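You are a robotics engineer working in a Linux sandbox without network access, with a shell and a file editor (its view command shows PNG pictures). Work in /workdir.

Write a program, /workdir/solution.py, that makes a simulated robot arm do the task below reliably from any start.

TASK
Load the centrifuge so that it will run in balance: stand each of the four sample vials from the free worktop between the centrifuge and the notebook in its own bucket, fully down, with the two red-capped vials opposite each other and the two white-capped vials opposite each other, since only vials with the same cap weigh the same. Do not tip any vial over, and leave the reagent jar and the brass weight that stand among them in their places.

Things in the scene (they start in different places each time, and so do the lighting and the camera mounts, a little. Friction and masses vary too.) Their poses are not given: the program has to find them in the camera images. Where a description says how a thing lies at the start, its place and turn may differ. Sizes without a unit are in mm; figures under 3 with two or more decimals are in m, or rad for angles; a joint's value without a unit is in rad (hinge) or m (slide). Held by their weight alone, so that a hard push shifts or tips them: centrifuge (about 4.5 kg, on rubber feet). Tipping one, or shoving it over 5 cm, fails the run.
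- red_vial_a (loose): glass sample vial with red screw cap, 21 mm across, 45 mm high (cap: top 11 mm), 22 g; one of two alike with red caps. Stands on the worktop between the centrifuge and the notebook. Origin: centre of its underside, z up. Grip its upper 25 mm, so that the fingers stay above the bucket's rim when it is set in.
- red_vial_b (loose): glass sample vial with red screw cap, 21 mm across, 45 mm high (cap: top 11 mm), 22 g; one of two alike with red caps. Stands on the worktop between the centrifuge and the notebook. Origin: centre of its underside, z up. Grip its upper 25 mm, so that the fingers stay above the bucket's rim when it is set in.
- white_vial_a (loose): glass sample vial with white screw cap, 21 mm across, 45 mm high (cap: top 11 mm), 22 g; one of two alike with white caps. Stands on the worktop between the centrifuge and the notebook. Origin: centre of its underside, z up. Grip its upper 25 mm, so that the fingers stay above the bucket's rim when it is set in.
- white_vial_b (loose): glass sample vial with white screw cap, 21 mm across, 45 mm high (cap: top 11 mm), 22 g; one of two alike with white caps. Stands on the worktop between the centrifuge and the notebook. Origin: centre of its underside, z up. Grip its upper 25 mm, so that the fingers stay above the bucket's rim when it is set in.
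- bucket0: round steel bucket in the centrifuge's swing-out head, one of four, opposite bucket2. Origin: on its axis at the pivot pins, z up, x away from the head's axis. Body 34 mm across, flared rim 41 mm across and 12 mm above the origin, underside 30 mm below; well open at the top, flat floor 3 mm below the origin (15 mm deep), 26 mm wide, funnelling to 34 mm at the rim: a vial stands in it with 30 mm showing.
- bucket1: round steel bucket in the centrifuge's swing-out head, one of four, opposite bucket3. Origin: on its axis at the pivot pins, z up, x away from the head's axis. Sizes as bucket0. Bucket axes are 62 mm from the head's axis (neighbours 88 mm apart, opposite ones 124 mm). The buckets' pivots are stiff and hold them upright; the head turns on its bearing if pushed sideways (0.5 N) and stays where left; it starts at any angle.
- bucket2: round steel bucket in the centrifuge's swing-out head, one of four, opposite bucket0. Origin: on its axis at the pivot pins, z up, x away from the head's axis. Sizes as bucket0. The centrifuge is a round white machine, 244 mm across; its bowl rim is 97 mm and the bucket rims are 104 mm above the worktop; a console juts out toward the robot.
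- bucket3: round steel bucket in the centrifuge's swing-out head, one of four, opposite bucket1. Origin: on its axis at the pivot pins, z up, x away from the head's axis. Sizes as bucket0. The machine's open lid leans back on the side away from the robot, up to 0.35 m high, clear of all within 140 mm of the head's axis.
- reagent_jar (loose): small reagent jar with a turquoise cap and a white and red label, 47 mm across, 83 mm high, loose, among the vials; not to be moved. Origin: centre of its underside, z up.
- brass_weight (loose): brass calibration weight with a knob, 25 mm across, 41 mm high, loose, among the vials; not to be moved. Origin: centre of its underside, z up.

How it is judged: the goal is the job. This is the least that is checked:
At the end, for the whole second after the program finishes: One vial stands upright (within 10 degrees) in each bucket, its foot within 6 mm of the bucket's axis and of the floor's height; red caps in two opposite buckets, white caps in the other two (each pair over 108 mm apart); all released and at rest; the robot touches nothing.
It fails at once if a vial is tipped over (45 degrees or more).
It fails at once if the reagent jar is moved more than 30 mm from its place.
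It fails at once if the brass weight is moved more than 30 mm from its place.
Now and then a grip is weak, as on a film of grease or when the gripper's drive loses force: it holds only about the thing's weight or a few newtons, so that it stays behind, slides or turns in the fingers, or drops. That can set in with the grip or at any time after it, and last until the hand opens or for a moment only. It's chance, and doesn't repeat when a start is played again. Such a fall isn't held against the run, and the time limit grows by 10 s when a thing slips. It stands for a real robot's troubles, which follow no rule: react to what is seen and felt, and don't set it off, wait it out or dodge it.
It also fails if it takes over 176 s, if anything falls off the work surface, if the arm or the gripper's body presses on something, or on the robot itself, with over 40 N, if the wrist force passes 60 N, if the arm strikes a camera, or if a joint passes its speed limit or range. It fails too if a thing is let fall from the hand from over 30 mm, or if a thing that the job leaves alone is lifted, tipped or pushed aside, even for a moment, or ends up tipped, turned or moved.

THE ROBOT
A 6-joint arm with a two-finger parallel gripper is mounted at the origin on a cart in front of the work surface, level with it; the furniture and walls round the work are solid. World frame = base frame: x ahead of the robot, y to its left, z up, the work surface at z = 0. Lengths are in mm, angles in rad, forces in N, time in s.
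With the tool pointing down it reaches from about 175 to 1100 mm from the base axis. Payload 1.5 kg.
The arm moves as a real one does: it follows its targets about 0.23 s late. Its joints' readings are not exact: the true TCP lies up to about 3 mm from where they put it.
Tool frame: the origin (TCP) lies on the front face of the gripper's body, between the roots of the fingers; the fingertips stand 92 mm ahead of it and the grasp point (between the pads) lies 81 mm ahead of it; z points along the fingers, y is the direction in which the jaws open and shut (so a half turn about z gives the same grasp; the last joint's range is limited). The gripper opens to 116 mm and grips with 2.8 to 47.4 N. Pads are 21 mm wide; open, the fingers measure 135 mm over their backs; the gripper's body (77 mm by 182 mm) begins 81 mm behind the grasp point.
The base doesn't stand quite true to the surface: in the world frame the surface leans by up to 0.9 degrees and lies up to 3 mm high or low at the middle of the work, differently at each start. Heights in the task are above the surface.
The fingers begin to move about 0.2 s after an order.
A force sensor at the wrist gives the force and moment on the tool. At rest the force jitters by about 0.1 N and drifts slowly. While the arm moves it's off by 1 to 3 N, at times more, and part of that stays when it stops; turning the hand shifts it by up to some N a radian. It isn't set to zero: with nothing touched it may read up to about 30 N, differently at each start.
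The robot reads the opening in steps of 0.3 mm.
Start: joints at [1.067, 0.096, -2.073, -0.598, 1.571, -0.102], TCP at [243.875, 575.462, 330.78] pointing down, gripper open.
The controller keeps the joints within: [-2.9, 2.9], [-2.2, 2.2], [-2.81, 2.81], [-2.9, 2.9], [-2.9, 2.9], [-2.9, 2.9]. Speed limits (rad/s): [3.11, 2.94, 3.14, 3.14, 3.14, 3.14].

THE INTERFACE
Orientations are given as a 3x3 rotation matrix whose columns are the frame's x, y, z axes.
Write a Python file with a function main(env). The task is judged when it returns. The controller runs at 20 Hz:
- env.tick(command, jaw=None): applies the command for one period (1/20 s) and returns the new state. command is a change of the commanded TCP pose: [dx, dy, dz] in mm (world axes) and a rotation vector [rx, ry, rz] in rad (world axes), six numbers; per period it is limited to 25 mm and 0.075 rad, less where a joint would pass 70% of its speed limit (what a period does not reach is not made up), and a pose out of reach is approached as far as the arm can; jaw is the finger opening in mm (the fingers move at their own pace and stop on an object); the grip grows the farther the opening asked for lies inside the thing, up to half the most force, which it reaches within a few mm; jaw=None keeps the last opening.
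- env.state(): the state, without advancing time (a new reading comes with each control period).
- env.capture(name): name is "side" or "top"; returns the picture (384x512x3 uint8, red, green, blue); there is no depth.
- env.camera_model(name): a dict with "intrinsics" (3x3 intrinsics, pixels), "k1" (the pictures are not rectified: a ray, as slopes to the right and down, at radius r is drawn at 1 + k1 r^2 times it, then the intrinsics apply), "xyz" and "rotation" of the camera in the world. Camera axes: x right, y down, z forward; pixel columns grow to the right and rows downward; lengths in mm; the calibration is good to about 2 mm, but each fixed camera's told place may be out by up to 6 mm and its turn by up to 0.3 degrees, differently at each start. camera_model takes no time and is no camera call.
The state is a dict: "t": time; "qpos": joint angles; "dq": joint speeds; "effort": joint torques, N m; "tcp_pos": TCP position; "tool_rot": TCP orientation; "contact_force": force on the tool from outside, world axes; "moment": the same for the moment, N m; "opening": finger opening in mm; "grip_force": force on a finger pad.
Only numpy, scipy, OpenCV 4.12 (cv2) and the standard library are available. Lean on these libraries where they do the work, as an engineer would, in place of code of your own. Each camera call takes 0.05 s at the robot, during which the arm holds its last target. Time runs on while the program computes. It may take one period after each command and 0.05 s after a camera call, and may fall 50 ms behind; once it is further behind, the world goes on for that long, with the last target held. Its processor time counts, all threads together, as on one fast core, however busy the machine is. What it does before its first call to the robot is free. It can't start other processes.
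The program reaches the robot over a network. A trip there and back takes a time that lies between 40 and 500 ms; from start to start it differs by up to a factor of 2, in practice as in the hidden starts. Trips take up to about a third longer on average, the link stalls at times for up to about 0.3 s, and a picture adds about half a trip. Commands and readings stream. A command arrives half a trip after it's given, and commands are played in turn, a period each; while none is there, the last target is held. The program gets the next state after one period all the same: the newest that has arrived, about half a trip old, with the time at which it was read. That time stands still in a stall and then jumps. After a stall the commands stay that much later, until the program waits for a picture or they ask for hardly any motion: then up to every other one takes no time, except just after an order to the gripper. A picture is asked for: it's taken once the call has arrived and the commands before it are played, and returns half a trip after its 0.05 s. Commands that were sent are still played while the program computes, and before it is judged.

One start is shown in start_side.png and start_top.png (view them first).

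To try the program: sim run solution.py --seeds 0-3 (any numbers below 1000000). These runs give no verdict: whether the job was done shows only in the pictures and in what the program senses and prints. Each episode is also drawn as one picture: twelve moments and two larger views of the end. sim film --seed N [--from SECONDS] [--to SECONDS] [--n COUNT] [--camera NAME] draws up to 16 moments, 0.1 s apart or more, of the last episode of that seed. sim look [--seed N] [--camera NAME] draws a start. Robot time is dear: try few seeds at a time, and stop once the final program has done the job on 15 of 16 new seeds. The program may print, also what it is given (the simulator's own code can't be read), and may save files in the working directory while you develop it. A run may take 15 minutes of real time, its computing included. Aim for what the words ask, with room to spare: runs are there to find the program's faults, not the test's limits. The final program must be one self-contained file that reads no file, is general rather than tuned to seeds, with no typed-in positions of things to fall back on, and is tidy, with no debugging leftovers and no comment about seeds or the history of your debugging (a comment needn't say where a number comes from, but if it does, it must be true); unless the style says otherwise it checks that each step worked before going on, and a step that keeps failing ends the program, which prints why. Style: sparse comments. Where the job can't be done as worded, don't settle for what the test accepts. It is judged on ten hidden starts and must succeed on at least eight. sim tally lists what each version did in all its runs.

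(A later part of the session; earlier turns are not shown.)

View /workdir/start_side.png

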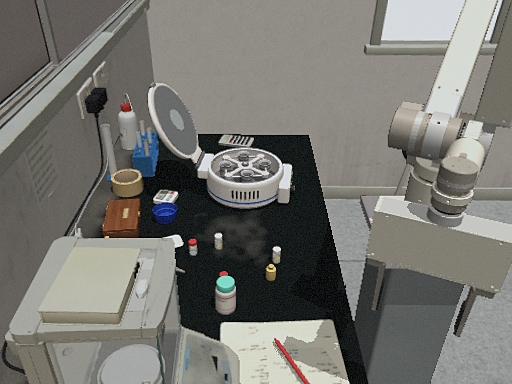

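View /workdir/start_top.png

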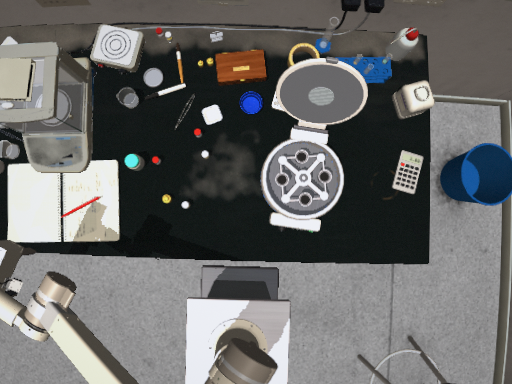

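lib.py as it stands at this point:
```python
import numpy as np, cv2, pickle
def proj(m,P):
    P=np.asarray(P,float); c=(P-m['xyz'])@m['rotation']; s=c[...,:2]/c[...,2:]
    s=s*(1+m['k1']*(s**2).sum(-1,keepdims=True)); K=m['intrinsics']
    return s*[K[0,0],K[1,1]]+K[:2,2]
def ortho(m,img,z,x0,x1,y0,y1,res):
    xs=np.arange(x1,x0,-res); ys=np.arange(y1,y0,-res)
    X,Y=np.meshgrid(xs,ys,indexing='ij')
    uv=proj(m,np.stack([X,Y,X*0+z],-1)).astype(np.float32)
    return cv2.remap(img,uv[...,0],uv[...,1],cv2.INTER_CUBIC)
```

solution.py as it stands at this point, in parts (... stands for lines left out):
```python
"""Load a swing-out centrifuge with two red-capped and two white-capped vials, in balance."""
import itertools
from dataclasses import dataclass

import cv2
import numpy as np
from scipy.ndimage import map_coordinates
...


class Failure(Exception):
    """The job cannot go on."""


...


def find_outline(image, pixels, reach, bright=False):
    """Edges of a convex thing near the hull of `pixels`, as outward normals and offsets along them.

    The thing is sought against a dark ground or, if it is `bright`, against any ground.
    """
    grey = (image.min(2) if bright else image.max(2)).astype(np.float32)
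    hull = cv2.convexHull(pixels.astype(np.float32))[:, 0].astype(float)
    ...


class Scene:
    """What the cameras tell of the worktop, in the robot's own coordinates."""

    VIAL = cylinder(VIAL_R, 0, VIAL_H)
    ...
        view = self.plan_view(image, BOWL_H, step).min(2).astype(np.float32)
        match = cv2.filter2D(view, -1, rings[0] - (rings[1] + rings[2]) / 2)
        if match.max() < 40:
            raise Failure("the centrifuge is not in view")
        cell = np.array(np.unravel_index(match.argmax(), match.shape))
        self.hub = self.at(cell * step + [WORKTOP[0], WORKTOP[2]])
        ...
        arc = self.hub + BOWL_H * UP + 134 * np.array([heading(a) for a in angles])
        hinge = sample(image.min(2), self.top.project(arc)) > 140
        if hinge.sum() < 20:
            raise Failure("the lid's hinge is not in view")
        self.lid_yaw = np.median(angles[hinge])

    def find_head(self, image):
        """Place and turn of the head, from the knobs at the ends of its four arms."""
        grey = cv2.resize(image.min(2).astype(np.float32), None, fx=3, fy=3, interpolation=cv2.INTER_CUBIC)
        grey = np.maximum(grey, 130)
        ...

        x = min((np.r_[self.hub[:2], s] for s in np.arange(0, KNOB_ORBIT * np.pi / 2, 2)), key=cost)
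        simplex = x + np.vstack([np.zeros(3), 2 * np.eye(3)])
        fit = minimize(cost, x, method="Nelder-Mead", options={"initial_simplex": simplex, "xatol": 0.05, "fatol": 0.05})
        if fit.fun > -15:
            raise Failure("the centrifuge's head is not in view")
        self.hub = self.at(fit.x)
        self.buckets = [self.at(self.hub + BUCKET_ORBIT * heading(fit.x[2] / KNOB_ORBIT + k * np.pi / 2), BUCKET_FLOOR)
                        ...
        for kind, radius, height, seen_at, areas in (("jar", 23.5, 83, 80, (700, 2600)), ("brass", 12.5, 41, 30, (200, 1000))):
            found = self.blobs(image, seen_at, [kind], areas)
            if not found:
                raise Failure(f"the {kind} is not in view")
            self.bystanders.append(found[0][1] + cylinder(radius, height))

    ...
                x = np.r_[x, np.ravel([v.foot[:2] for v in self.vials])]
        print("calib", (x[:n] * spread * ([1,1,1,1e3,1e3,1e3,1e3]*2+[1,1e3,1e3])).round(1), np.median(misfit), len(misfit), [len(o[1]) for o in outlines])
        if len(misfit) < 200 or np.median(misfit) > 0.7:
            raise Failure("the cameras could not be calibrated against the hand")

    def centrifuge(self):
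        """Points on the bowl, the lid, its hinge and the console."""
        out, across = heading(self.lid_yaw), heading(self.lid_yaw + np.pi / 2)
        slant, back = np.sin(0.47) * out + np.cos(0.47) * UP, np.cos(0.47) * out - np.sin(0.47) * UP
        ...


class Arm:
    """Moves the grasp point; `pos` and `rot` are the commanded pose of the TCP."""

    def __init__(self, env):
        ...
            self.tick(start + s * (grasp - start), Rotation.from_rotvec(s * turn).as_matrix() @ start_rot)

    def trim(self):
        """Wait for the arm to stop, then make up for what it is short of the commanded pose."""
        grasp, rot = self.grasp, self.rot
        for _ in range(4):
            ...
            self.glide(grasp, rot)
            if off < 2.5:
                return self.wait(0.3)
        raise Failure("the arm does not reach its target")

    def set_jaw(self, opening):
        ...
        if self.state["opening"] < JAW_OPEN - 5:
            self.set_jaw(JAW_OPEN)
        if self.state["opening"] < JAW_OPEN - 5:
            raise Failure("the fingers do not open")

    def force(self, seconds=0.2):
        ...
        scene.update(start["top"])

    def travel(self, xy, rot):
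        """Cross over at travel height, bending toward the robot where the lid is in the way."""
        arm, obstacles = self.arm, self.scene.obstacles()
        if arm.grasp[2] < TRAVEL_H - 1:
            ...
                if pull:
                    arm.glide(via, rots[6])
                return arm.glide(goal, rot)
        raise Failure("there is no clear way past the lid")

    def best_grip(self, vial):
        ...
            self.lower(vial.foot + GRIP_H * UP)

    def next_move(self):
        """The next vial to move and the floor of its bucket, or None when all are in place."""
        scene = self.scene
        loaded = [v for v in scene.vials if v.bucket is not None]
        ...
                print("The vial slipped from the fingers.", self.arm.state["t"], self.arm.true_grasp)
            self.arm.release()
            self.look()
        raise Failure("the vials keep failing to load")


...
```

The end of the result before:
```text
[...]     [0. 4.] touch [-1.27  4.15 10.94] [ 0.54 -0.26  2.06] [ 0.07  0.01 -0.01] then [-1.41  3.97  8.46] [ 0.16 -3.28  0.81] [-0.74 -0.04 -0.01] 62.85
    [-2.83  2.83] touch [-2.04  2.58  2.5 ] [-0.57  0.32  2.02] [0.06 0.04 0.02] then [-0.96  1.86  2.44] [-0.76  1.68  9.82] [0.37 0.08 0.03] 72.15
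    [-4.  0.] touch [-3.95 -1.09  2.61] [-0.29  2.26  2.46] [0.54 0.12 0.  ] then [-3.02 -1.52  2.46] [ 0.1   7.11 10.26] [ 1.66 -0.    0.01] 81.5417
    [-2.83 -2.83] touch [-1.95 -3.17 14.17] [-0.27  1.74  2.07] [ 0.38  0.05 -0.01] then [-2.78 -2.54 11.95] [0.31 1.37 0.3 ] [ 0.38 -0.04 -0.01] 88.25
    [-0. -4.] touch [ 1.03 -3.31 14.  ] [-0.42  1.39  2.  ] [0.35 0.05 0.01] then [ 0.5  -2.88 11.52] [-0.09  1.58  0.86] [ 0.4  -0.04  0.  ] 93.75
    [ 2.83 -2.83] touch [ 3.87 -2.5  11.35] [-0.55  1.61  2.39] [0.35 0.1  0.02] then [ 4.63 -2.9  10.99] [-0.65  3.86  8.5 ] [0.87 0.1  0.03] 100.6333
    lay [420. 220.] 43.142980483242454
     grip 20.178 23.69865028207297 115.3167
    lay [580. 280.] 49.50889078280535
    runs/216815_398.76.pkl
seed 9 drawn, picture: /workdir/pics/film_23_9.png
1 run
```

```bash
cd /workdir; python3 -c "
from lib import *
np.set_printoptions(precision=2,suppress=True)
d=pickle.load(open('runs/216815_398.76.pkl','rb'))
f0=d['log'][0][2]['contact_force']
for c,j,s in d['log']:
  if np.linalg.norm(s['contact_force']-f0)>20 or 23.3<s['t']<24.5: print(round(s['t'],2),c[:3].round(2),(s['tcp_pos']+81*s['tool_rot'][:,2]).round(1),s['contact_force']-f0)
a=ortho(d['top'],d['end']['top'],15,330,700,0,400,.5)
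b=cv2.resize(d['end']['side'][200:348,170:330],None,fx=5,fy=5,interpolation=cv2.INTER_CUBIC)
cv2.imwrite('a.png',np.hstack([a,b])[...,::-1])
"
```

View /workdir/a.png

```text
23.32 [ 0.   0.  -0.3] [539.  299.1  13.8] [-0.44 -0.5  -0.36]
23.4 [ 0.   0.  -0.3] [538.9 299.1  13.3] [-0.56 -0.36 -0.24]
23.43 [ 0.   0.  -0.3] [539.  299.   13.2] [-0.64 -0.4  -0.26]
23.48 [ 0.   0.  -0.3] [538.9 299.1  12.9] [-0.54 -0.35 -0.21]
23.53 [ 0.   0.  -0.3] [538.9 299.   12.6] [-0.13 -0.44  0.09]
23.57 [ 0.   0.  -0.3] [538.8 299.   12.4] [-0.49 -0.45  0.01]
23.62 [ 0.   0.  -0.3] [538.8 299.   12.1] [-0.34 -0.41 -0.3 ]
23.69 [ 0.   0.  -0.3] [538.7 299.   11.7] [-0.31 -0.35 -0.24]
23.73 [ 0.   0.  -0.3] [538.7 299.   11.5] [-0.53 -0.51 -0.29]
23.8 [ 0.   0.  -0.3] [538.7 298.9  11. ] [-0.53 -0.35 -0.47]
23.83 [ 0.   0.  -0.3] [538.7 299.   10.8] [-0.46 -0.57 -0.41]
23.88 [ 0.   0.  -0.3] [538.7 299.   10.7] [-7.58 -2.91 12.11]
23.95 [0. 0. 4.] [538.7 299.   10.7] [-12.11  -4.19  17.74]
23.99 [0.   0.   0.87] [538.7 299.   10.7] [-14.6   -5.01  21.61]
24.04 [0.   0.   2.59] [538.8 299.   10.6] [-19.19  -6.37  28.16]
24.1 [0.   0.   4.26] [538.8 299.   10.6] [-23.77  -7.82  34.76]
24.14 [0.   0.   5.86] [538.8 299.   10.6] [-26.93  -8.83  39.25]
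24.19 [0.   0.   7.34] [538.8 299.   10.6] [-29.23  -9.57  42.37]
24.25 [0.   0.   8.69] [538.8 299.   10.6] [-29.21  -9.46  42.41]
24.29 [0.   0.   9.88] [538.8 299.   10.6] [-29.09  -9.39  42.38]
24.33 [ 0.    0.   10.88] [538.8 299.   10.6] [-25.95  -8.61  34.05]
24.36 [ 0.    0.   11.68] [538.7 299.   10.7] [-17.62  -6.44  16.2 ]
24.45 [ 0.    0.   12.26] [539.1 299.2  13.1] [ 0.1   0.04 -1.  ]
24.49 [ 0.    0.   12.61] [538.9 299.   15.6] [-0.32 -0.42 -1.23]
```

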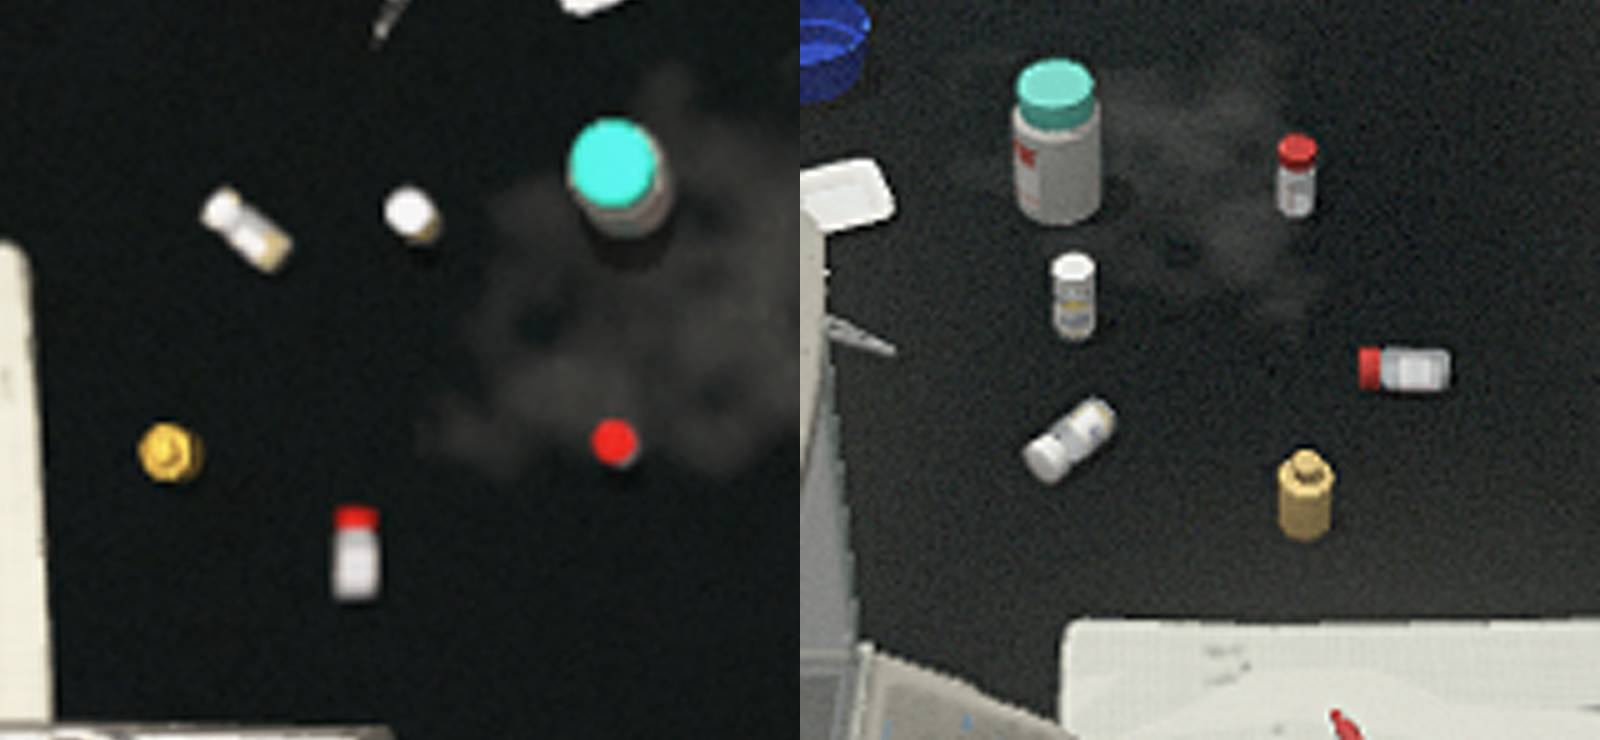

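```bash
cd /workdir; cat > solution.py <<'E'
"""Load a swing-out centrifuge with two red-capped and two white-capped vials, in balance.

The cameras are first calibrated against the hand. Each vial is then lowered into its bucket
by feel, and the top camera checks the result before the next one is fetched.
"""
import itertools
from dataclasses import dataclass

import cv2
import numpy as np
from scipy.ndimage import map_coordinates
from scipy.optimize import least_squares, minimize
from scipy.spatial.transform import Rotation

# Lengths are in mm, heights above the worktop.
VIAL_R, VIAL_H = 10.5, 45.0
BUCKET_ORBIT, BUCKET_FLOOR = 62.0, 89.0
BOWL_R, BOWL_H = 122.0, 97.0
KNOB_ORBIT, KNOB_R = 78.8, 11.9
LID_LEAN = 0.47
SEARCH_FROM, SEARCH_TO = np.array([300.0, -500.0]), np.array([760.0, 420.0])

GRASP_AHEAD, TIP_AHEAD, PAD_HALF, SENSOR_BEHIND = 81.0, 11.0, 10.5, 197.0
BODY = np.array(list(itertools.product((-22.0, 22.0), (-90.5, 90.5), (-22.0, -109.5))))
JAW_OPEN, JAW_SHUT = 42.0, 15.0
GRIP_H, TRAVEL_H = 35.0, 200.0
LOOKOUT = np.array([320.0, 250.0])
PERIOD = 0.05
UP = np.array([0.0, 0.0, 1.0])
norm = np.linalg.norm


class Failure(Exception):
    """The job cannot go on."""


class Setback(Exception):
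    """This attempt at a vial has to be given up."""


def heading(angle):
    return np.array([np.cos(angle), np.sin(angle), 0.0])


def bearing(vector):
    return np.arctan2(vector[1], vector[0])


def turned(rotvec):
    return Rotation.from_rotvec(rotvec).as_matrix()


def turn_between(start, end):
    return Rotation.from_matrix(end @ start.T).as_rotvec()


def circle(radius, n=24):
    angles = np.linspace(0, 2 * np.pi, n, endpoint=False)
    return radius * np.column_stack([np.cos(angles), np.sin(angles), np.zeros(n)])


def cylinder(radius, *heights, n=24):
    return np.vstack([circle(radius, n) + h * UP for h in heights])


def pointing_down(yaw):
    return np.column_stack([heading(yaw), heading(yaw - np.pi / 2), -UP])


def sample(image, pixels):
    return map_coordinates(image, [pixels[..., 1], pixels[..., 0]], order=1, mode="nearest")


class Camera:
    def __init__(self, model):
        self.model = {key: np.asarray(model[key], float) for key in ("intrinsics", "k1", "xyz", "rotation")}
        self.adjust(np.zeros(7))

    def adjust(self, change):
        self.xyz = self.model["xyz"] + change[:3]
        self.rot = turned(change[3:6]) @ self.model["rotation"]
        self.focal = np.diag(self.model["intrinsics"])[:2] * (1 + change[6])

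    def project(self, points):
        local = (points - self.xyz) @ self.rot
        slopes = local[..., :2] / local[..., 2:]
        slopes = slopes * (1 + self.model["k1"] * (slopes ** 2).sum(-1, keepdims=True))
        return slopes * self.focal + self.model["intrinsics"][:2, 2]

    def view(self, image, points):
        return cv2.remap(image, self.project(points).astype(np.float32), None, cv2.INTER_LINEAR)


def find_outline(image, pixels, reach, bright=False):
    """Edges of a convex thing near the hull of `pixels`, as outward normals and offsets along them.

    The thing is sought against a dark ground or, if it is `bright`, against any ground.
    """
    grey = (image.min(2) if bright else image.max(2)).astype(np.float32)
    hull = cv2.convexHull(pixels.astype(np.float32))[:, 0].astype(float)
    sides = np.roll(hull, -1, 0) - hull
    ends = np.cumsum(norm(sides, axis=1))
    at = np.arange(0.3, ends[-1], max(0.7, ends[-1] / 160))
    k = np.searchsorted(ends, at)
    along = sides[k] / norm(sides[k], axis=1, keepdims=True)
    points = hull[k] + sides[k] - along * (ends[k] - at)[:, None]
    normals = along[:, ::-1] * [1, -1]

    shifts = np.array(list(itertools.product(range(-reach, reach + 1), repeat=2)))
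    moved, clipped = points + shifts[:, None], grey if bright else np.minimum(grey, 130)
    step = sample(clipped, moved - normals) - sample(clipped, moved + normals)
    points = points + shifts[np.maximum(step, 0).sum(1).argmax()]

    t = np.linspace(-2, 2, 17)
    profile = sample(grey, points[:, None] + t[:, None] * normals[:, None])
    inside, outside = profile[:, :3].mean(1), profile[:, -2:].mean(1)
    good = (inside > 160 if bright else outside < 85) & (inside > outside + 50)
    fall = np.maximum(-np.diff(profile[good]), 0) ** 2
    edge = fall @ (t[1:] + t[:-1]) / 2 / fall.sum(1)
    return normals[good], (points * normals).sum(1)[good] + edge


def outline_error(pixels, outline):
    normals, offsets = outline
    return (pixels @ normals.T).max(0) - offsets


def colour_mask(rgb, kind):
    r, g, b = np.moveaxis(rgb.astype(float), -1, 0)
    if kind == "red":
        return (r > 75) & (r > 2 * g) & (r > 2 * b)
    if kind == "white":
        return (rgb.min(-1) > 140) & (rgb.min(-1) > 0.72 * rgb.max(-1))
    if kind == "jar":
        return (g > 90) & (g > 1.4 * r) & (b > 1.25 * r) & (g > 0.8 * b)
    return (r > 100) & (g > 0.6 * r) & (b < 0.6 * g)


@dataclass(eq=False)
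class Vial:
    colour: str
    foot: np.ndarray
    bucket: int = None
    lying: float = None  # bearing from foot to cap

    SHAPE = cylinder(VIAL_R, 0, VIAL_H)

    def points(self):
        if self.lying is None:
            return self.foot + self.SHAPE
        return self.foot + self.SHAPE @ turned(np.pi / 2 * heading(self.lying + np.pi / 2)).T


class Scene:
    """What the cameras tell of the worktop, in the robot's own coordinates."""

    STEP = 2.0

    def __init__(self, env):
        self.cameras = {name: Camera(env.camera_model(name)) for name in ("top", "side")}
        self.top = self.cameras["top"]
        self.plane = np.zeros(3)
        self.clutter = None

    def at(self, xy, height=0.0):
        z = self.plane[0] + self.plane[1] * (xy[0] - 520) + self.plane[2] * (xy[1] - 50) + height
        return np.stack([xy[0], xy[1], z], -1)

    def plan(self, height):
        return self.at(np.mgrid[SEARCH_FROM[0]:SEARCH_TO[0]:self.STEP, SEARCH_FROM[1]:SEARCH_TO[1]:self.STEP], height)

    def patches(self, mask, least, most):
        n, labels, stats, _ = cv2.connectedComponentsWithStats(mask.astype(np.uint8))
        return [np.argwhere(labels == i) * self.STEP + SEARCH_FROM for i in range(1, n)
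                if least < stats[i, cv2.CC_STAT_AREA] * self.STEP ** 2 < most]

    def hidden(self, point, things):
        pixel = self.top.project(point).tolist()
        hulls = (cv2.convexHull(self.top.project(thing).astype(np.float32)) for thing in things)
        return any(cv2.pointPolygonTest(hull, pixel, True) > -0.5 for hull in hulls)

    def discs(self, image, height, kind, least, most):
        """Feet of the things on the worktop whose tops are round and of one colour, the roundest first."""
        found = []
        for cells in self.patches(colour_mask(self.top.view(image, self.plan(height)), kind), least, most):
            xy = cells.mean(0)
            roundness = len(cells) * self.STEP ** 2 / (np.pi * norm(cells - xy, axis=1).max() ** 2)
            if roundness > 0.5 and not self.hidden(self.at(xy, height), self.centrifuge()):
                found.append((roundness, self.at(xy)))
        return [foot for _, foot in sorted(found, key=lambda f: -f[0])]

    def fit_outline(self, image, shape, x):
        for reach in (1, 0):
            outline = find_outline(image, self.top.project(shape(x)), reach)
            if len(outline[1]) >= 8:
                x = least_squares(lambda x: outline_error(self.top.project(shape(x)), outline),
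                                  x, loss="cauchy", f_scale=0.3, x_scale="jac").x
        return x

    def find_centrifuge(self, image):
        r = np.hypot(*np.mgrid[-68:69, -68:69]) * self.STEP
        rim, inside, outside = [(abs(r - radius) < 5) / (abs(r - radius) < 5).sum() for radius in (116, 102, 131)]
        plan = self.plan(BOWL_H)
        match = cv2.filter2D(self.top.view(image, plan).min(2).astype(np.float32), -1, rim - (inside + outside) / 2)
        if match.max() < 40:
            raise Failure("the centrifuge is not in view")
        self.hub = self.at(plan.reshape(-1, 3)[match.argmax()])
        self.find_head(image)
        angles = np.radians(np.arange(-55, 56))
        arc = self.hub + BOWL_H * UP + 134 * np.array([heading(a) for a in angles])
        hinge = sample(image.min(2), self.top.project(arc)) > 130
        if hinge.sum() < 20:
            raise Failure("the lid's hinge is not in view")
        self.lid_yaw = np.median(angles[hinge])

    def find_head(self, image):
        """Place and turn of the head, from the knobs at the ends of its four arms."""
        grey = cv2.resize(image.min(2).astype(np.float32), None, fx=3, fy=3, interpolation=cv2.INTER_CUBIC)
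        grey = np.maximum(grey, 130)
        rings = np.array([circle(KNOB_R - 2), circle(KNOB_R + 2)])

        def spokes(x, phase):
            return np.array([heading(x[2] / KNOB_ORBIT + (k + phase) * np.pi / 2) for k in range(4)])

        def cost(x):
            points = self.at(x, BOWL_H) + KNOB_ORBIT * spokes(x, 0.5)[:, None, None] + rings
            inside, outside = sample(grey, self.top.project(points) * 3 + 1).mean((0, 2))
            return outside - inside

        x = min((np.r_[self.hub[:2], arc] for arc in np.arange(0, KNOB_ORBIT * np.pi / 2, 2)), key=cost)
        options = {"initial_simplex": x + np.vstack([np.zeros(3), 2 * np.eye(3)]), "xatol": 0.05, "fatol": 0.05}
        fit = minimize(cost, x, method="Nelder-Mead", options=options)
        if fit.fun > -15:
            raise Failure("the centrifuge's head is not in view")
        self.hub = self.at(fit.x)
        self.buckets = [self.at(self.hub + BUCKET_ORBIT * spoke, BUCKET_FLOOR) for spoke in spokes(fit.x, 0)]

    def find_fixtures(self, image):
        """Note all that is to stay where it is: the centrifuge, the jar, the weight and the clutter."""
        self.find_centrifuge(image)
        self.bystanders = []
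        for kind, radius, height, seen_at, areas in (("jar", 23.5, 83, 80, (700, 2600)),
                                                     ("brass", 12.5, 41, 30, (200, 1000))):
            feet = self.discs(image, seen_at, kind, *areas)
            if not feet:
                raise Failure(f"the {kind} is not in view")
            self.bystanders.append(feet[0] + cylinder(radius, 0, height))
        light = (image.max(2) > 100).astype(np.uint8)
        for vial in self.standing_vials(image):
            wide = self.top.project(vial.foot + cylinder(VIAL_R + 5, 0, VIAL_H))
            cv2.fillConvexPoly(light, cv2.convexHull(wide.round().astype(np.int32)), 0)
        self.clutter = cv2.dilate(light, np.ones((3, 3)))

    def standing_vials(self, image):
        return [Vial(colour, self.at(self.fit_outline(image, lambda xy: self.at(xy) + Vial.SHAPE, foot[:2])))
                for colour in ("red", "white") for foot in self.discs(image, VIAL_H, colour, 200, 750)]

    def lying_vials(self, image):
        def lying(x, colour=None):
            return Vial(colour, self.at(x, VIAL_R) - VIAL_H / 2 * heading(x[2]), lying=x[2])

        plan, vials = self.plan(VIAL_R), []
        new = (self.top.view(image, plan).max(2) > 100) & (self.top.view(self.clutter, plan) == 0)
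        for cells in self.patches(new, 600, 1500):
            variances, axes = np.linalg.eigh(np.cov(cells.T))
            width, length = np.sqrt(12 * variances)
            if not (38 < length < 58 and width < 28) or self.hidden(self.at(cells.mean(0)), self.centrifuge()):
                continue
            x = self.fit_outline(image, lambda x: lying(x).points(), np.r_[cells.mean(0), bearing(axes[:, 1])])
            ends = self.top.view(image, np.array([self.at(x, 1.6 * VIAL_R) + side * 17 * heading(x[2]) + circle(3, 8)
                                                  for side in (1, -1)]))
            red = colour_mask(ends, "red").mean(1)
            colour, cap = ("red", red.argmax()) if red.max() > 0.3 else ("white", ends.min(2).mean(1).argmax())
            vials.append(lying(x + [0, 0, cap * np.pi], colour))
        return vials

    def loaded_vials(self, image):
        grid = np.moveaxis(np.mgrid[-24:25, -24:25, :1], 0, -1)[:, :, 0]
        near = norm(grid, axis=2) < 13
        vials = []
        for k, floor in enumerate(self.buckets):
            view = self.top.view(image, floor + VIAL_H * UP + grid)
            for colour in ("red", "white"):
                mask = colour_mask(view, colour)
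                if colour == "white":
                    mask &= view.min(2) > 0.86 * view.min(2)[near].max()
                depth = cv2.distanceTransform(mask.astype(np.uint8), cv2.DIST_L2, 5) * near
                if depth.max() > 6.5:
                    vials.append(Vial(colour, floor + grid[depth > depth.max() - 1.5].mean(0), k))
                    break
        return vials

    def update(self, image):
        self.find_head(image)
        lying = self.lying_vials(image)
        covering = [v.points() for v in lying] + self.bystanders
        standing = [v for v in self.standing_vials(image) if not self.hidden(v.foot + VIAL_H * UP, covering)]
        self.vials = standing + lying + self.loaded_vials(image)

    def calibrate(self, start, shots):
        """Fit both cameras and the worktop's plane to pictures of the hand and of the vials."""
        spread = np.array(2 * [3.5, 3.5, 3.5, 0.003, 0.003, 0.003, 0.008] + [3.0, 0.008, 0.008])
        n, prior_weight = len(spread), 16

        def views(x):
            change = x[:n] * spread
            self.cameras["top"].adjust(change[:7])
            self.cameras["side"].adjust(change[7:14])
            self.plane = change[14:]
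            vials = [(name, image, self.at(xy) + Vial.SHAPE)
                     for xy in x[n:].reshape(-1, 2) for name, image in start.items()]
            return [(name, image, self.cameras[name].project(points)) for name, image, points in shots + vials]

        def errors(x, outlines):
            misfit = [outline_error(pixels, outline) for (_, _, pixels), outline in zip(views(x), outlines)]
            return np.concatenate(misfit + [np.repeat(0.2 * x[:n], prior_weight)])

        x = np.zeros(n)
        for hand_reach, vial_reach in ((7, 0), (2, 3), (0, 0)):
            outlines = [find_outline(image, pixels, hand_reach, name == "top") if i < len(shots)
                        else find_outline(image, pixels, vial_reach)
                        for i, (name, image, pixels) in enumerate(views(x))]
            x = least_squares(errors, x, args=(outlines,), loss="cauchy", f_scale=0.5, max_nfev=12, ftol=1e-3).x
            misfit = np.abs(errors(x, outlines)[:-prior_weight * n])
            if len(x) == n:
                x = np.r_[x, np.ravel([v.foot[:2] for v in self.standing_vials(start["top"])])]
        print("calib", (x[:n] * spread * ([1,1,1,1e3,1e3,1e3,1e3]*2+[1,1e3,1e3])).round(1), np.median(misfit), [len(o[1]) for o in outlines])  # DBG
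        if len(misfit) < 300 or np.median(misfit) > 0.7:
            raise Failure("the cameras could not be calibrated against the hand")

    def centrifuge(self):
        """Points on the bowl, the lid, its hinge and the console."""
        out, across = heading(self.lid_yaw), heading(self.lid_yaw + np.pi / 2)
        lean = turned(LID_LEAN * across)
        disc = np.vstack([circle(r, 60) for r in (BOWL_R, 90, 60, 30)])
        lid = 158 * out + 115 * UP + (disc[:, :1] + BOWL_R) * (lean @ UP) + disc[:, 1:2] * across
        hinge = [a * out + b * across + 112 * UP for a in (115, 140, 165) for b in range(-60, 61, 10)]
        console = [-a * out + b * across + 100 * UP for a in (100, 130, 160) for b in range(-80, 81, 10)]
        parts = cylinder(BOWL_R + 2, 10, BOWL_H, n=90), np.vstack([lid, lid + 25 * lean @ out]), hinge, console
        return [self.hub + part for part in parts]

    def obstacles(self, but=None):
        return np.vstack(self.centrifuge() + self.bystanders + [v.points() for v in self.vials if v is not but])


def clearance(points, grasp, rot):
    """Least distance of the points from the open fingers, the body, its bracket and the wrist."""
    local = (points - grasp) @ rot
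    half = JAW_OPEN / 2 + 10
    boxes = np.array([[(-11, -half, -100), (11, half, TIP_AHEAD)],
                      [(-23, -92, -195), (23, 92, -90)],
                      [(-60, -22, -195), (0, 22, -75)],
                      [(-36, -36, -280), (36, 36, -185)]])
    gap = np.maximum(np.maximum(boxes[:, :1] - local, local - boxes[:, 1:]), 0)
    return np.sqrt((gap ** 2).sum(2).min())


def clearance_from_above(points, grasp, rot):
    return min(clearance(points, grasp + h * UP, rot) for h in (0, 35, 80, 140))


class Arm:
    """Moves the grasp point; `pos` and `rot` are the commanded pose of the TCP."""

    def __init__(self, env):
        self.env = env
        self.state = env.state()
        self.pos, self.rot = np.array(self.state["tcp_pos"]), np.array(self.state["tool_rot"])
        self.jaw = JAW_OPEN
        self.carrying = False

    @property
    def grasp(self):
        return self.pos + GRASP_AHEAD * self.rot[:, 2]

    @property
    def measured(self):
        return self.state["tcp_pos"] + GRASP_AHEAD * self.state["tool_rot"][:, 2]

    def tick(self, grasp=None, rot=None):
        rot = self.rot if rot is None else rot
        pos = self.pos if grasp is None else grasp - GRASP_AHEAD * rot[:, 2]
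        self.state = self.env.tick(np.r_[pos - self.pos, turn_between(self.rot, rot)], self.jaw)
        self.pos, self.rot = pos, rot
        if self.carrying and self.state["opening"] < 17:
            self.carrying = False
            raise Setback("the vial slipped from the fingers")

    def wait(self, seconds):
        until = self.state["t"] + seconds
        while self.state["t"] < until:
            self.tick()

    def settle(self):
        self.wait(0.4)
        for _ in range(40):
            if np.abs(self.state["dq"]).max() < 0.012:
                break
            self.tick()

    def glide(self, grasp, rot=None, speed=320.0, accel=700.0, turn_rate=1.0):
        start, start_rot = self.grasp, self.rot
        turn = np.zeros(3) if rot is None else turn_between(start_rot, rot)
        length = max(norm(grasp - start), norm(turn) * speed / turn_rate)
        seconds = max(np.pi / 2 * length / speed, np.pi * np.sqrt(length / 2 / accel), 2 * PERIOD)
        n = int(np.ceil(seconds / PERIOD))
        for s in (1 - np.cos(np.pi * np.arange(1, n + 1) / n)) / 2:
            self.tick(start + s * (grasp - start), turned(s * turn) @ start_rot)

    def trim(self):
        """Wait for the arm to stop, then make up for what it is short of the commanded pose."""
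        grasp, rot = self.grasp, self.rot
        for _ in range(4):
            self.settle()
            off = norm(self.measured - grasp)
            self.pos, self.rot = np.array(self.state["tcp_pos"]), np.array(self.state["tool_rot"])
            self.glide(grasp, rot)
            if off < 3:
                return self.wait(0.3)
        raise Failure("the arm does not reach its target")

    def wrench(self, seconds=0.15):
        readings, until = [], self.state["t"] + seconds
        while self.state["t"] < until:
            self.tick()
            readings.append(np.r_[self.state["contact_force"], self.state["moment"]])
        return np.mean(readings, 0)

    def feel_down(self, z, rest):
        """Creep down to `z`; stops, returning True, if the hand is borne up first."""
        until = self.state["t"] + 10
        while self.measured[2] > z + 0.5 and self.state["t"] < until:
            if self.state["contact_force"][2] - rest[2] > 2.5:
                return True
            # The command never leads the arm by much, so a late reading cannot build up force.
            self.tick(np.r_[self.grasp[:2], max(self.grasp[2] - 9 * PERIOD, self.measured[2] - 2.5, z - 0.5)])
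            if self.grasp[2] <= z - 0.5:
                until = min(until, self.state["t"] + 0.6)
        return False

    def set_jaw(self, opening):
        self.jaw = opening
        self.wait(0.55)
        for _ in range(10):
            before = self.state["opening"]
            self.wait(0.12)
            if abs(self.state["opening"] - before) < 0.4:
                break

    def grip(self):
        for _ in range(2):
            self.set_jaw(JAW_SHUT)
            if self.state["opening"] > 30:
                self.set_jaw(JAW_SHUT)
            print(" grip", self.state["opening"], self.state["grip_force"], self.state["t"])  # DBG
            if 18.5 < self.state["opening"] < 23 and self.state["grip_force"] > 12:
                self.carrying = True
                return
            self.release()
        raise Setback("no firm grip on the vial")

    def release(self):
        self.carrying = False
        for _ in range(3):
            self.set_jaw(JAW_OPEN)
            if self.state["opening"] > JAW_OPEN - 4:
                return
        raise Failure("the fingers do not open")


def way_off_the_wall(wrench):
    """Direction of the bucket's axis, from the push on a vial's foot and the side on which it acts."""
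    force, moment = wrench[:3], 1000 * wrench[3:]
    lever = SENSOR_BEHIND + GRIP_H
    side = np.array([-moment[1] - lever * force[0], moment[0] - lever * force[1]]) / max(force[2], 0.5)
    way = force[:2] - 0.5 * max(force[2], 0) * side / max(norm(side), VIAL_R)
    return np.r_[way / max(norm(way), 1.0), 0]


class Loader:
    def __init__(self, env):
        self.env, self.arm, self.scene = env, Arm(env), Scene(env)

    def survey(self):
        arm, scene = self.arm, self.scene
        start = {name: self.env.capture(name) for name in scene.cameras}
        scene.find_centrifuge(start["top"])
        hub_x, hub_y, _ = scene.hub
        shots = []
        arm.glide(np.array([380.0, 330.0, TRAVEL_H]), pointing_down(np.pi / 2))
        for x, y, z, yaw, names in ((490, 260, 135, np.pi / 2, ("top", "side")),
                                    (600, 170, 135, 0.5, ("top", "side")),
                                    (440, 90, 150, 0, ("top", "side")),
                                    (hub_x, hub_y + 80, 170, scene.lid_yaw, ("top",)),
                                    (hub_x - 20, hub_y - 70, 170, scene.lid_yaw, ("top",))):
            arm.glide(np.array([x, y, z], float), pointing_down(yaw))
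            arm.settle()
            for name in names:
                image = self.env.capture(name)
                arm.tick()
                corners = BODY[1::2] if name == "top" else BODY
                shots.append((name, image, arm.state["tcp_pos"] + corners @ arm.state["tool_rot"].T))
        scene.calibrate(start, shots)
        scene.find_fixtures(start["top"])
        scene.update(start["top"])

    def travel(self, xy, rot):
        """Cross over at travel height, bending toward the robot where the lid is in the way."""
        arm, obstacles = self.arm, self.scene.obstacles()
        if arm.grasp[2] < TRAVEL_H - 1:
            arm.glide(np.r_[arm.grasp[:2], TRAVEL_H])
        start, goal = arm.grasp, np.r_[xy[:2], TRAVEL_H]
        turn = turn_between(arm.rot, rot)
        rots = [turned(s * turn) @ arm.rot for s in np.linspace(0, 1, 13)]
        for pull in (0, 50, 100, 150):
            via = (start + goal) / 2 - [pull, 0, 0]
            path = np.vstack([np.linspace(start, via, 7), np.linspace(via, goal, 7)[1:]])
            room = [clearance(obstacles, p, r) for p, r in zip(path, rots)]
            if min(room) >= min(25, room[0] - 1, room[-1] - 1):
                if pull:
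                    arm.glide(via, rots[6])
                return arm.glide(goal, rot)
        raise Failure("there is no clear way past the lid")

    def hover(self, grasp, rot, height):
        self.travel(grasp, rot)
        self.arm.glide(grasp + height * UP, speed=220)
        self.arm.trim()

    def take(self, vial):
        """Grip the vial; returns where its foot is in the tool's frame, from the grasp point."""
        held = (vial.foot - self.arm.measured) @ self.arm.rot * [1, 0, 1]
        self.arm.grip()
        self.scene.vials.remove(vial)
        return held

    def ease_off(self):
        self.arm.tick(np.r_[self.arm.grasp[:2], self.arm.measured[2] + 1.2])
        self.arm.wait(0.3)

    def set_down(self, grasp, rot):
        self.hover(grasp, rot, 25)
        if self.arm.feel_down(grasp[2] - 4, self.arm.wrench()):
            print(" table", self.arm.measured - grasp, self.arm.state["t"])  # DBG
            self.ease_off()

    def insert(self, seat, rot):
        """Lower the vial into its bucket, steering off the funnel; returns whether it went down."""
        arm = self.arm
        self.hover(seat, rot, 25)
        rest, aim = arm.wrench(), seat.copy()
        for _ in range(5):
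            if not arm.feel_down(seat[2] - 4.5, rest):
                print(" no contact", arm.measured - seat)  # DBG
                return arm.measured[2] < seat[2]
            height = arm.measured[2] - seat[2]
            print(" contact", arm.measured - seat, arm.state["t"], arm.state["grip_force"])  # DBG
            if height < 5.5:
                self.ease_off()
                return True
            arm.wait(0.3)
            push = arm.wrench() - rest
            print("  push", push, way_off_the_wall(push))  # DBG
            if norm(push[:3]) > 1.3:
                aim += 1.8 * way_off_the_wall(push)
                aim = seat + (aim - seat) * 5 / max(norm(aim - seat), 5)
                arm.glide(np.r_[arm.grasp[:2], arm.measured[2] + 3])
                arm.glide(np.r_[aim[:2], arm.grasp[2]])
                arm.wait(0.5)
        return False

    def load(self, vial, floor):
        arm, scene = self.arm, self.scene
        obstacles, grasp = scene.obstacles(but=vial), vial.foot + GRIP_H * UP
        yaws = np.radians(np.arange(-100, 101, 8))
        room = np.array([clearance_from_above(obstacles, grasp, pointing_down(yaw)) for yaw in yaws])
        best = np.argmax(np.minimum(room, 22) - 2 * abs(yaws - scene.lid_yaw))
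        print("pick", vial, room[best], np.degrees(yaws[best]), arm.state["t"])  # DBG
        if room[best] < 3:
            raise Failure(f"there is no room for the hand at a {vial.colour} vial")
        rot, over_bucket = pointing_down(yaws[best]), pointing_down(scene.lid_yaw)
        self.hover(grasp, rot, 30)
        arm.glide(grasp, speed=60)
        arm.settle()
        held = self.take(vial)
        if not self.insert(floor - over_bucket @ held, over_bucket):
            self.set_down(vial.foot - rot @ held, rot)
            raise Setback("the vial stopped short of the bucket's floor and was taken back")

    def stand_up(self, vial):
        """Grip a fallen vial aslant from its cap end, swing it upright and set it on a free spot."""
        arm, scene = self.arm, self.scene
        axis, hinge = heading(vial.lying), heading(vial.lying + np.pi / 2)
        from_outside = axis @ heading(bearing(vial.foot)) > 0.2
        if from_outside:
            tilt, yaw, ways = 0.73, vial.lying, (-2.0, -1.75, 1.75, 2.0)
        else:
            tilt, yaw, ways = 0.44, vial.lying + np.pi, np.pi + np.array([0, -0.5, 0.5, -1, 1])
        rot = turned(tilt * hinge) @ pointing_down(yaw)
        grasp = scene.at(vial.foot + 26 * axis, 3.5 + TIP_AHEAD * np.cos(tilt) + PAD_HALF * np.sin(tilt))
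        obstacles = scene.obstacles(but=vial)
        if clearance_from_above(obstacles, grasp, rot) < 3:
            raise Failure(f"there is no room for the hand at a fallen {vial.colour} vial")

        upright, held = turned(-np.pi / 2 * hinge) @ rot, (vial.foot - grasp) @ rot
        options = []
        for xy in itertools.product((430.0, 475.0, 520.0), np.arange(0.0, 241, 40)):
            spot = scene.at(xy)
            for way in ways:
                swing = (bearing(spot) + way - vial.lying + np.pi) % (2 * np.pi) - np.pi
                if abs(swing) < 2 and norm(obstacles[:, :2] - xy, axis=1).min() > 35:
                    end = turned(swing * UP) @ upright
                    room = clearance_from_above(obstacles, spot - end @ held, end)
                    options.append((min(room, 25) - 2 * abs(swing), room, spot, end))
        if not options or max(option[1] for option in options) < 10:
            raise Failure("there is no free spot on which to stand a fallen vial")
        _, room, spot, end = max(options, key=lambda option: option[0])
        print("stand", vial, from_outside, room, spot, arm.state["t"])  # DBG

        self.hover(grasp, rot, 25)
        rest = arm.wrench()
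        arm.glide(grasp + 6 * UP, speed=30)
        arm.settle()
        if arm.feel_down(grasp[2], rest):
            arm.tick(arm.grasp + 5 * UP)
            raise Setback("the fingers met something beside the fallen vial")
        arm.settle()
        held = self.take(vial)
        self.travel(spot - end @ held, end)
        arm.trim()
        self.set_down(spot - end @ held, end)

    def next_move(self):
        """The next vial to move and the floor of its bucket, or None when all are in place."""
        scene = self.scene
        loaded = [v for v in scene.vials if v.bucket is not None]
        wanted = max(("red", "white") * 2, ("white", "red") * 2,
                     key=lambda colours: sum(colours[v.bucket] == v.colour for v in loaded))
        astray = [v for v in scene.vials if v.bucket is None or wanted[v.bucket] != v.colour
                  or norm(v.foot - scene.buckets[v.bucket]) > 5.5]
        print("load", [(v.colour, (v.foot - scene.buckets[v.bucket])[:2].round(1)) for v in loaded], len(scene.vials))  # DBG
        for vial in sorted(astray, key=lambda v: (v.lying is not None, norm((v.foot - scene.hub)[:2]))):
            taken = [v.bucket for v in loaded if v is not vial]
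            free = [scene.buckets[k] for k in range(4) if wanted[k] == vial.colour and k not in taken]
            if free:
                return vial, min(free, key=lambda floor: norm(floor - vial.foot))
        if len(loaded) < 4 or any(v.bucket is not None for v in astray):
            raise Failure("a vial is out of sight or cannot be brought to its bucket")
        return None

    def look(self):
        arm = self.arm
        arm.glide(arm.grasp + 30 * UP, speed=90)
        self.travel(LOOKOUT, pointing_down(0))
        arm.settle()
        self.scene.update(self.env.capture("top"))

    def run(self):
        self.survey()
        for _ in range(8):
            move = self.next_move()
            if move is None:
                break
            vial, floor = move
            try:
                if vial.lying is None:
                    self.load(vial, floor)
                else:
                    self.stand_up(vial)
            except Setback as why:
                print(f"Trying again: {why}.")
                print(self.arm.state["t"], self.arm.measured)  # DBG
            self.arm.release()
            self.look()
        if self.next_move():
            raise Failure("the vials keep failing to load")
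        print("All four vials are seen in their buckets, with like caps opposite.")


def main(env):
    try:
        Loader(env).run()
    except Failure as why:
        print(f"Stopped: {why}.")
E
cat > t1.py <<'E'
from solution import *
import pickle,glob,time,sys
np.set_printoptions(precision=1,suppress=True,linewidth=200)
class E:
    def __init__(s,d): s.d=d
    def camera_model(s,n): return s.d[n]
def replay(f):
    d=pickle.load(open(f,'rb')); s=Scene(E(d)); P=d['pics']
    start={n:im for n,im,k in P[:2]}
    shots=[]; m=10 if len(P)>7 and P[7][0]=='side' else 8
    for n,im,k in P[2:m]:
        st=d['log'][k][2]; shots.append((n,im,st['tcp_pos']+(BODY[1::2] if n=='top' else BODY)@st['tool_rot'].T))
    s.find_centrifuge(start['top']); s.calibrate(start,shots); s.find_fixtures(start['top']); s.update(start['top'])
    return d,s,[start['top']]+[im for n,im,k in P[m:] if n=='top']
if __name__=='__main__':
  for f in sys.argv[1:] or sorted(glob.glob('runs/*')):
    d,s,ims=replay(f)
    for im in ims:
        t=time.time(); s.update(im)
        print('  ',[(v.colour[0],v.foot[:2].round(),v.lying) if v.bucket is None else (v.colour[0].upper(),(v.foot-s.buckets[v.bucket])[:2]) for v in s.vials].__repr__().replace('array','').replace(', None',''),round(time.time()-t,2))
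E
python3 t1.py
```

```text
calib [-0.4  1.1  0.6 -1.8  3.4  1.3 -2.6 -1.1 -3.   7.1 -2.4 -2.3  0.2 -9.4  6.  -2.3  5.3] 0.25173865491007064 [91, 87, 105, 100, 126, 112, 38, 67, 37, 68, 41, 75, 34, 61]
   [('r', ([618., 154.])), ('r', ([398., 170.])), ('w', ([516., -17.])), ('w', ([521., 325.]))] 0.19
   [('r', ([618., 154.])), ('r', ([398., 170.])), ('w', ([521., 325.])), ('W', ([ 1.5, -1.7]))] 0.16
   [('r', ([618., 154.])), ('w', ([521., 325.])), ('W', ([ 1.2, -1.6])), ('R', ([ 0.6, -1.4]))] 0.14
   [('w', ([521., 325.])), ('W', ([ 1.8, -1.2])), ('R', ([ 1.1, -1.6])), ('R', ([-1.2, -1.3]))] 0.11
   [('W', ([ 1.4, -1.3])), ('R', ([ 0.8, -1.6])), ('W', ([ 0., -1.])), ('R', ([-1.4, -1.4]))] 0.09
calib [ 3.3 -1.3  1.3 -4.7  0.2 -3.1 -5.  -2.4 -1.8  2.6  0.7 -1.3  2.6 -7.9  2.4  0.3  1.6] 0.29701050585218525 [100, 93, 114, 72, 133, 130, 40, 71, 35, 63, 41, 74, 39, 67]
   [('r', ([544.,  82.])), ('r', ([589., 283.])), ('w', ([628., 166.])), ('w', ([525., 344.]))] 0.21
   [('r', ([589., 283.])), ('w', ([628., 166.])), ('w', ([525., 344.])), ('R', ([0.6, 0.6]))] 0.17
   [('r', ([589., 283.])), ('w', ([525., 344.])), ('R', ([0.7, 0.5])), ('W', ([ 1.7, -1.8]))] 0.14
   [('w', ([525., 344.])), ('R', ([0.7, 0.5])), ('W', ([ 1.9, -1.2])), ('R', ([0.8, 0.6]))] 0.12
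   [('R', ([0.7, 0.5])), ('W', ([ 1.9, -1.1])), ('R', ([0.9, 0.5])), ('W', ([ 0.6, -2.6]))] 0.09
calib [-3.5  0.7  0.2 -1.8  1.2  0.2 -1.  -6.8 -4.6  7.9 -2.   1.5  1.1 -7.7  3.4  0.6  7.5] 0.30457443037570897 [99, 91, 92, 96, 103, 112, 39, 59, 39, 71, 40, 64, 36, 64]
   [('r', ([590., 238.])), ('r', ([484., 275.])), ('w', ([558., 100.])), ('w', ([580., 295.]))] 0.19
calib [-0.1  1.4  1.1 -1.4 -0.3 -1.6 -6.1  1.5 -1.3  2.4 -0.4 -0.7 -1.6 -8.8  3.2  0.4  8.4] 0.3404200248997995 [96, 81, 110, 37, 133, 139, 36, 59, 38, 69, 36, 64, 40, 73]
   [('r', ([542., 220.])), ('r', ([600.,   9.])), ('w', ([573., 301.])), ('w', ([556.,  91.]))] 0.19
   [('r', ([542., 220.])), ('w', ([573., 301.])), ('w', ([556.,  91.])), ('R', ([-0.6, -0.9]))] 0.17
   [('r', ([542., 220.])), ('w', ([573., 301.])), ('R', ([-0.5, -0.8])), ('W', ([ 0.5, -1.3]))] 0.14
   [('w', ([573., 301.])), ('R', ([-0.5, -1. ])), ('W', ([ 0.5, -1.9])), ('R', ([ 0.4, -0.6]))] 0.12
   [('R', ([-0.6, -1. ])), ('W', ([ 0.8, -1.6])), ('R', ([ 0.2, -0.5])), ('W', ([ 0.1, -2.4]))] 0.09
calib [-0.6  4.1  0.3  0.1  0.2 -5.2 -2.4  0.2 -1.4  1.1  0.7  1.5  1.5 -4.5  2.7  3.   2.8] 0.30407276358772606 [95, 87, 111, 65, 131, 142, 34, 62, 41, 67, 38, 69, 38, 69]
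   [('r', ([505.,  11.])), ('r', ([605., 279.])), ('w', ([518., 211.])), ('w', ([467., 210.]))] 0.16
   [('r', ([605., 279.])), ('w', ([520., 214.])), ('w', ([467., 210.])), ('R', ([-1.4, -0.8]))] 0.13
   [('r', ([605., 279.])), ('w', ([467., 210.])), ('R', ([-2., -1.])), ('W', ([-1.2, -1.8]))] 0.11
   [('r', ([605., 279.])), ('R', ([-1.4, -0.9])), ('W', ([-1. , -1.9])), ('W', ([ 0.4, -1.9]))] 0.09
   [('R', ([-1.6, -0.6])), ('W', ([-0.6, -2.1])), ('R', ([0., 0.])), ('W', ([ 0.3, -1.8]))] 0.07
calib [-1.4  2.3  0.3 -0.7 -1.3 -1.9 -2.8 -0.2 -3.5  4.1 -0.2 -0.   1.3 -4.4  5.8 -3.3  0.2] 0.3075352227729695 [97, 88, 111, 51, 136, 137, 38, 60, 41, 73, 33, 62, 40, 72]
   [('r', ([669., -36.])), ('r', ([583., 315.])), ('w', ([449.,  26.])), ('w', ([437., 300.]))] 0.16
   [('r', ([583., 315.])), ('w', ([449.,  26.])), ('w', ([437., 300.])), ('R', ([-0.3, -0.6]))] 0.15
   [('r', ([583., 315.])), ('w', ([437., 300.])), ('R', ([ 0.1, -0.7])), ('W', ([ 2.5, -1.5]))] 0.13
   [('r', ([583., 315.])), ('R', ([-0.3, -0.5])), ('W', ([ 2.6, -1.8])), ('W', ([ 2.6, -1.1]))] 0.1
   [('R', ([ 0. , -0.5])), ('W', ([ 3., -1.])), ('R', ([ 1.1, -0.2])), ('W', ([ 2.5, -1.3]))] 0.08
calib [  3.2   0.1   1.7  -2.6  -1.6   4.1  -8.4  -1.8  -1.8   4.   -1.6  -1.1  -0.3 -11.3   3.6  -2.3   3.1] 0.3339151925410988 [96, 90, 112, 68, 136, 132, 39, 70, 38, 68, 38, 67, 40, 67]
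   [('r', ([463., 218.])), ('r', ([541., 252.])), ('w', ([652., 247.])), ('w', ([598., 192.]))] 0.18
   [('r', ([463., 218.])), ('r', ([541., 252.])), ('w', ([652., 247.])), ('W', ([ 0.7, -1.9]))] 0.18
   [('r', ([465., 217.])), ('r', ([541., 253.])), ('w', ([652., 247.])), ('W', ([ 0.3, -1.9]))] 0.19
   [('r', ([541., 252.])), ('w', ([652., 247.])), ('R', ([ 1. , -0.5])), ('W', ([ 0.1, -1.5]))] 0.14
   [('w', ([652., 247.])), ('R', ([ 1.2, -1.2])), ('W', ([ 0.5, -1.7])), ('R', ([ 1.1, -0.6]))] 0.09
   [('R', ([ 0.8, -1.3])), ('W', ([ 0.7, -1.7])), ('R', ([ 1.1, -0.7])), ('W', ([ 0.4, -2.6]))] 0.08
calib [ 2.5  1.8  0.9 -1.4  3.  -3.9 -2.6 -1.3 -2.5  2.3 -1.1 -0.8 -0.1 -3.7  6.5 -1.4  7.1] 0.2900519273755151 [96, 95, 109, 85, 137, 135, 35, 56, 41, 75, 41, 47, 36, 62]
   [('r', ([503.,  23.])), ('r', ([424., 305.])), ('w', ([494., 101.])), ('w', ([586., 268.]))] 0.19
   [('r', ([424., 305.])), ('w', ([494., 101.])), ('w', ([586., 268.])), ('R', ([0.4, 1.4]))] 0.17
   [('r', ([424., 305.])), ('w', ([586., 268.])), ('W', ([-0.1, -0.6])), ('R', ([0.1, 1.5]))] 0.14
   [('r', ([424., 305.])), ('W', ([ 0., -1.])), ('R', ([0.5, 1. ])), ('W', ([-0.4, -0.4]))] 0.12
   [('R', ([-1.5,  1.3])), ('W', ([ 0.4, -0.6])), ('R', ([0.4, 1.6])), ('W', ([-0.1, -0.4]))] 0.12
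calib [ 2.3  2.8  0.3 -0.7  1.6 -1.2 -1.9 -0.9  0.2 -0.5  3.5 -1.4  2.3 -9.6  2.1 -1.3  0.5] 0.33619430515381055 [93, 95, 107, 74, 127, 130, 35, 61, 37, 65, 39, 69, 39, 71]
   [('r', ([530.,  25.])), ('r', ([563., 136.])), ('w', ([398., 266.])), ('w', ([609., 222.]))] 0.2
   [('r', ([563., 136.])), ('w', ([398., 266.])), ('w', ([609., 222.])), ('R', ([-1.6,  0.1]))] 0.21
   [('w', ([398., 266.])), ('w', ([609., 222.])), ('R', ([-1.6,  0.4])), ('R', ([-1.1, -0.4]))] 0.14
   [('w', ([398., 266.])), ('R', ([-1.7,  0.4])), ('W', ([ 0.6, -2.6])), ('R', ([-1.1, -0.4]))] 0.11
   [('R', ([-1.7,  0.4])), ('W', ([ 0.6, -2.6])), ('R', ([-1.1, -0.4])), ('W', ([-0.2, -1.9]))] 0.09
calib [-2.4 -2.   0.5 -0.8  4.1  2.1 -3.8 -2.8 -3.5 11.5 -1.  -1.3 -1.5 -9.   0.7 -1.1 -0.3] 0.3283490941069829 [97, 89, 109, 75, 133, 72, 116, 100, 34, 65, 37, 69, 40, 73, 38, 69]
   [('r', ([470.,  89.])), ('r', ([467., 202.])), ('w', ([593., 296.])), ('w', ([583., 190.]))] 0.21
   [('r', ([470.,  89.])), ('w', ([583., 190.])), ('r', ([392., 220.]), np.float64(0.013369652942123)), ('w', ([564., 259.]), np.float64(0.8916455477907125))] 0.23
```

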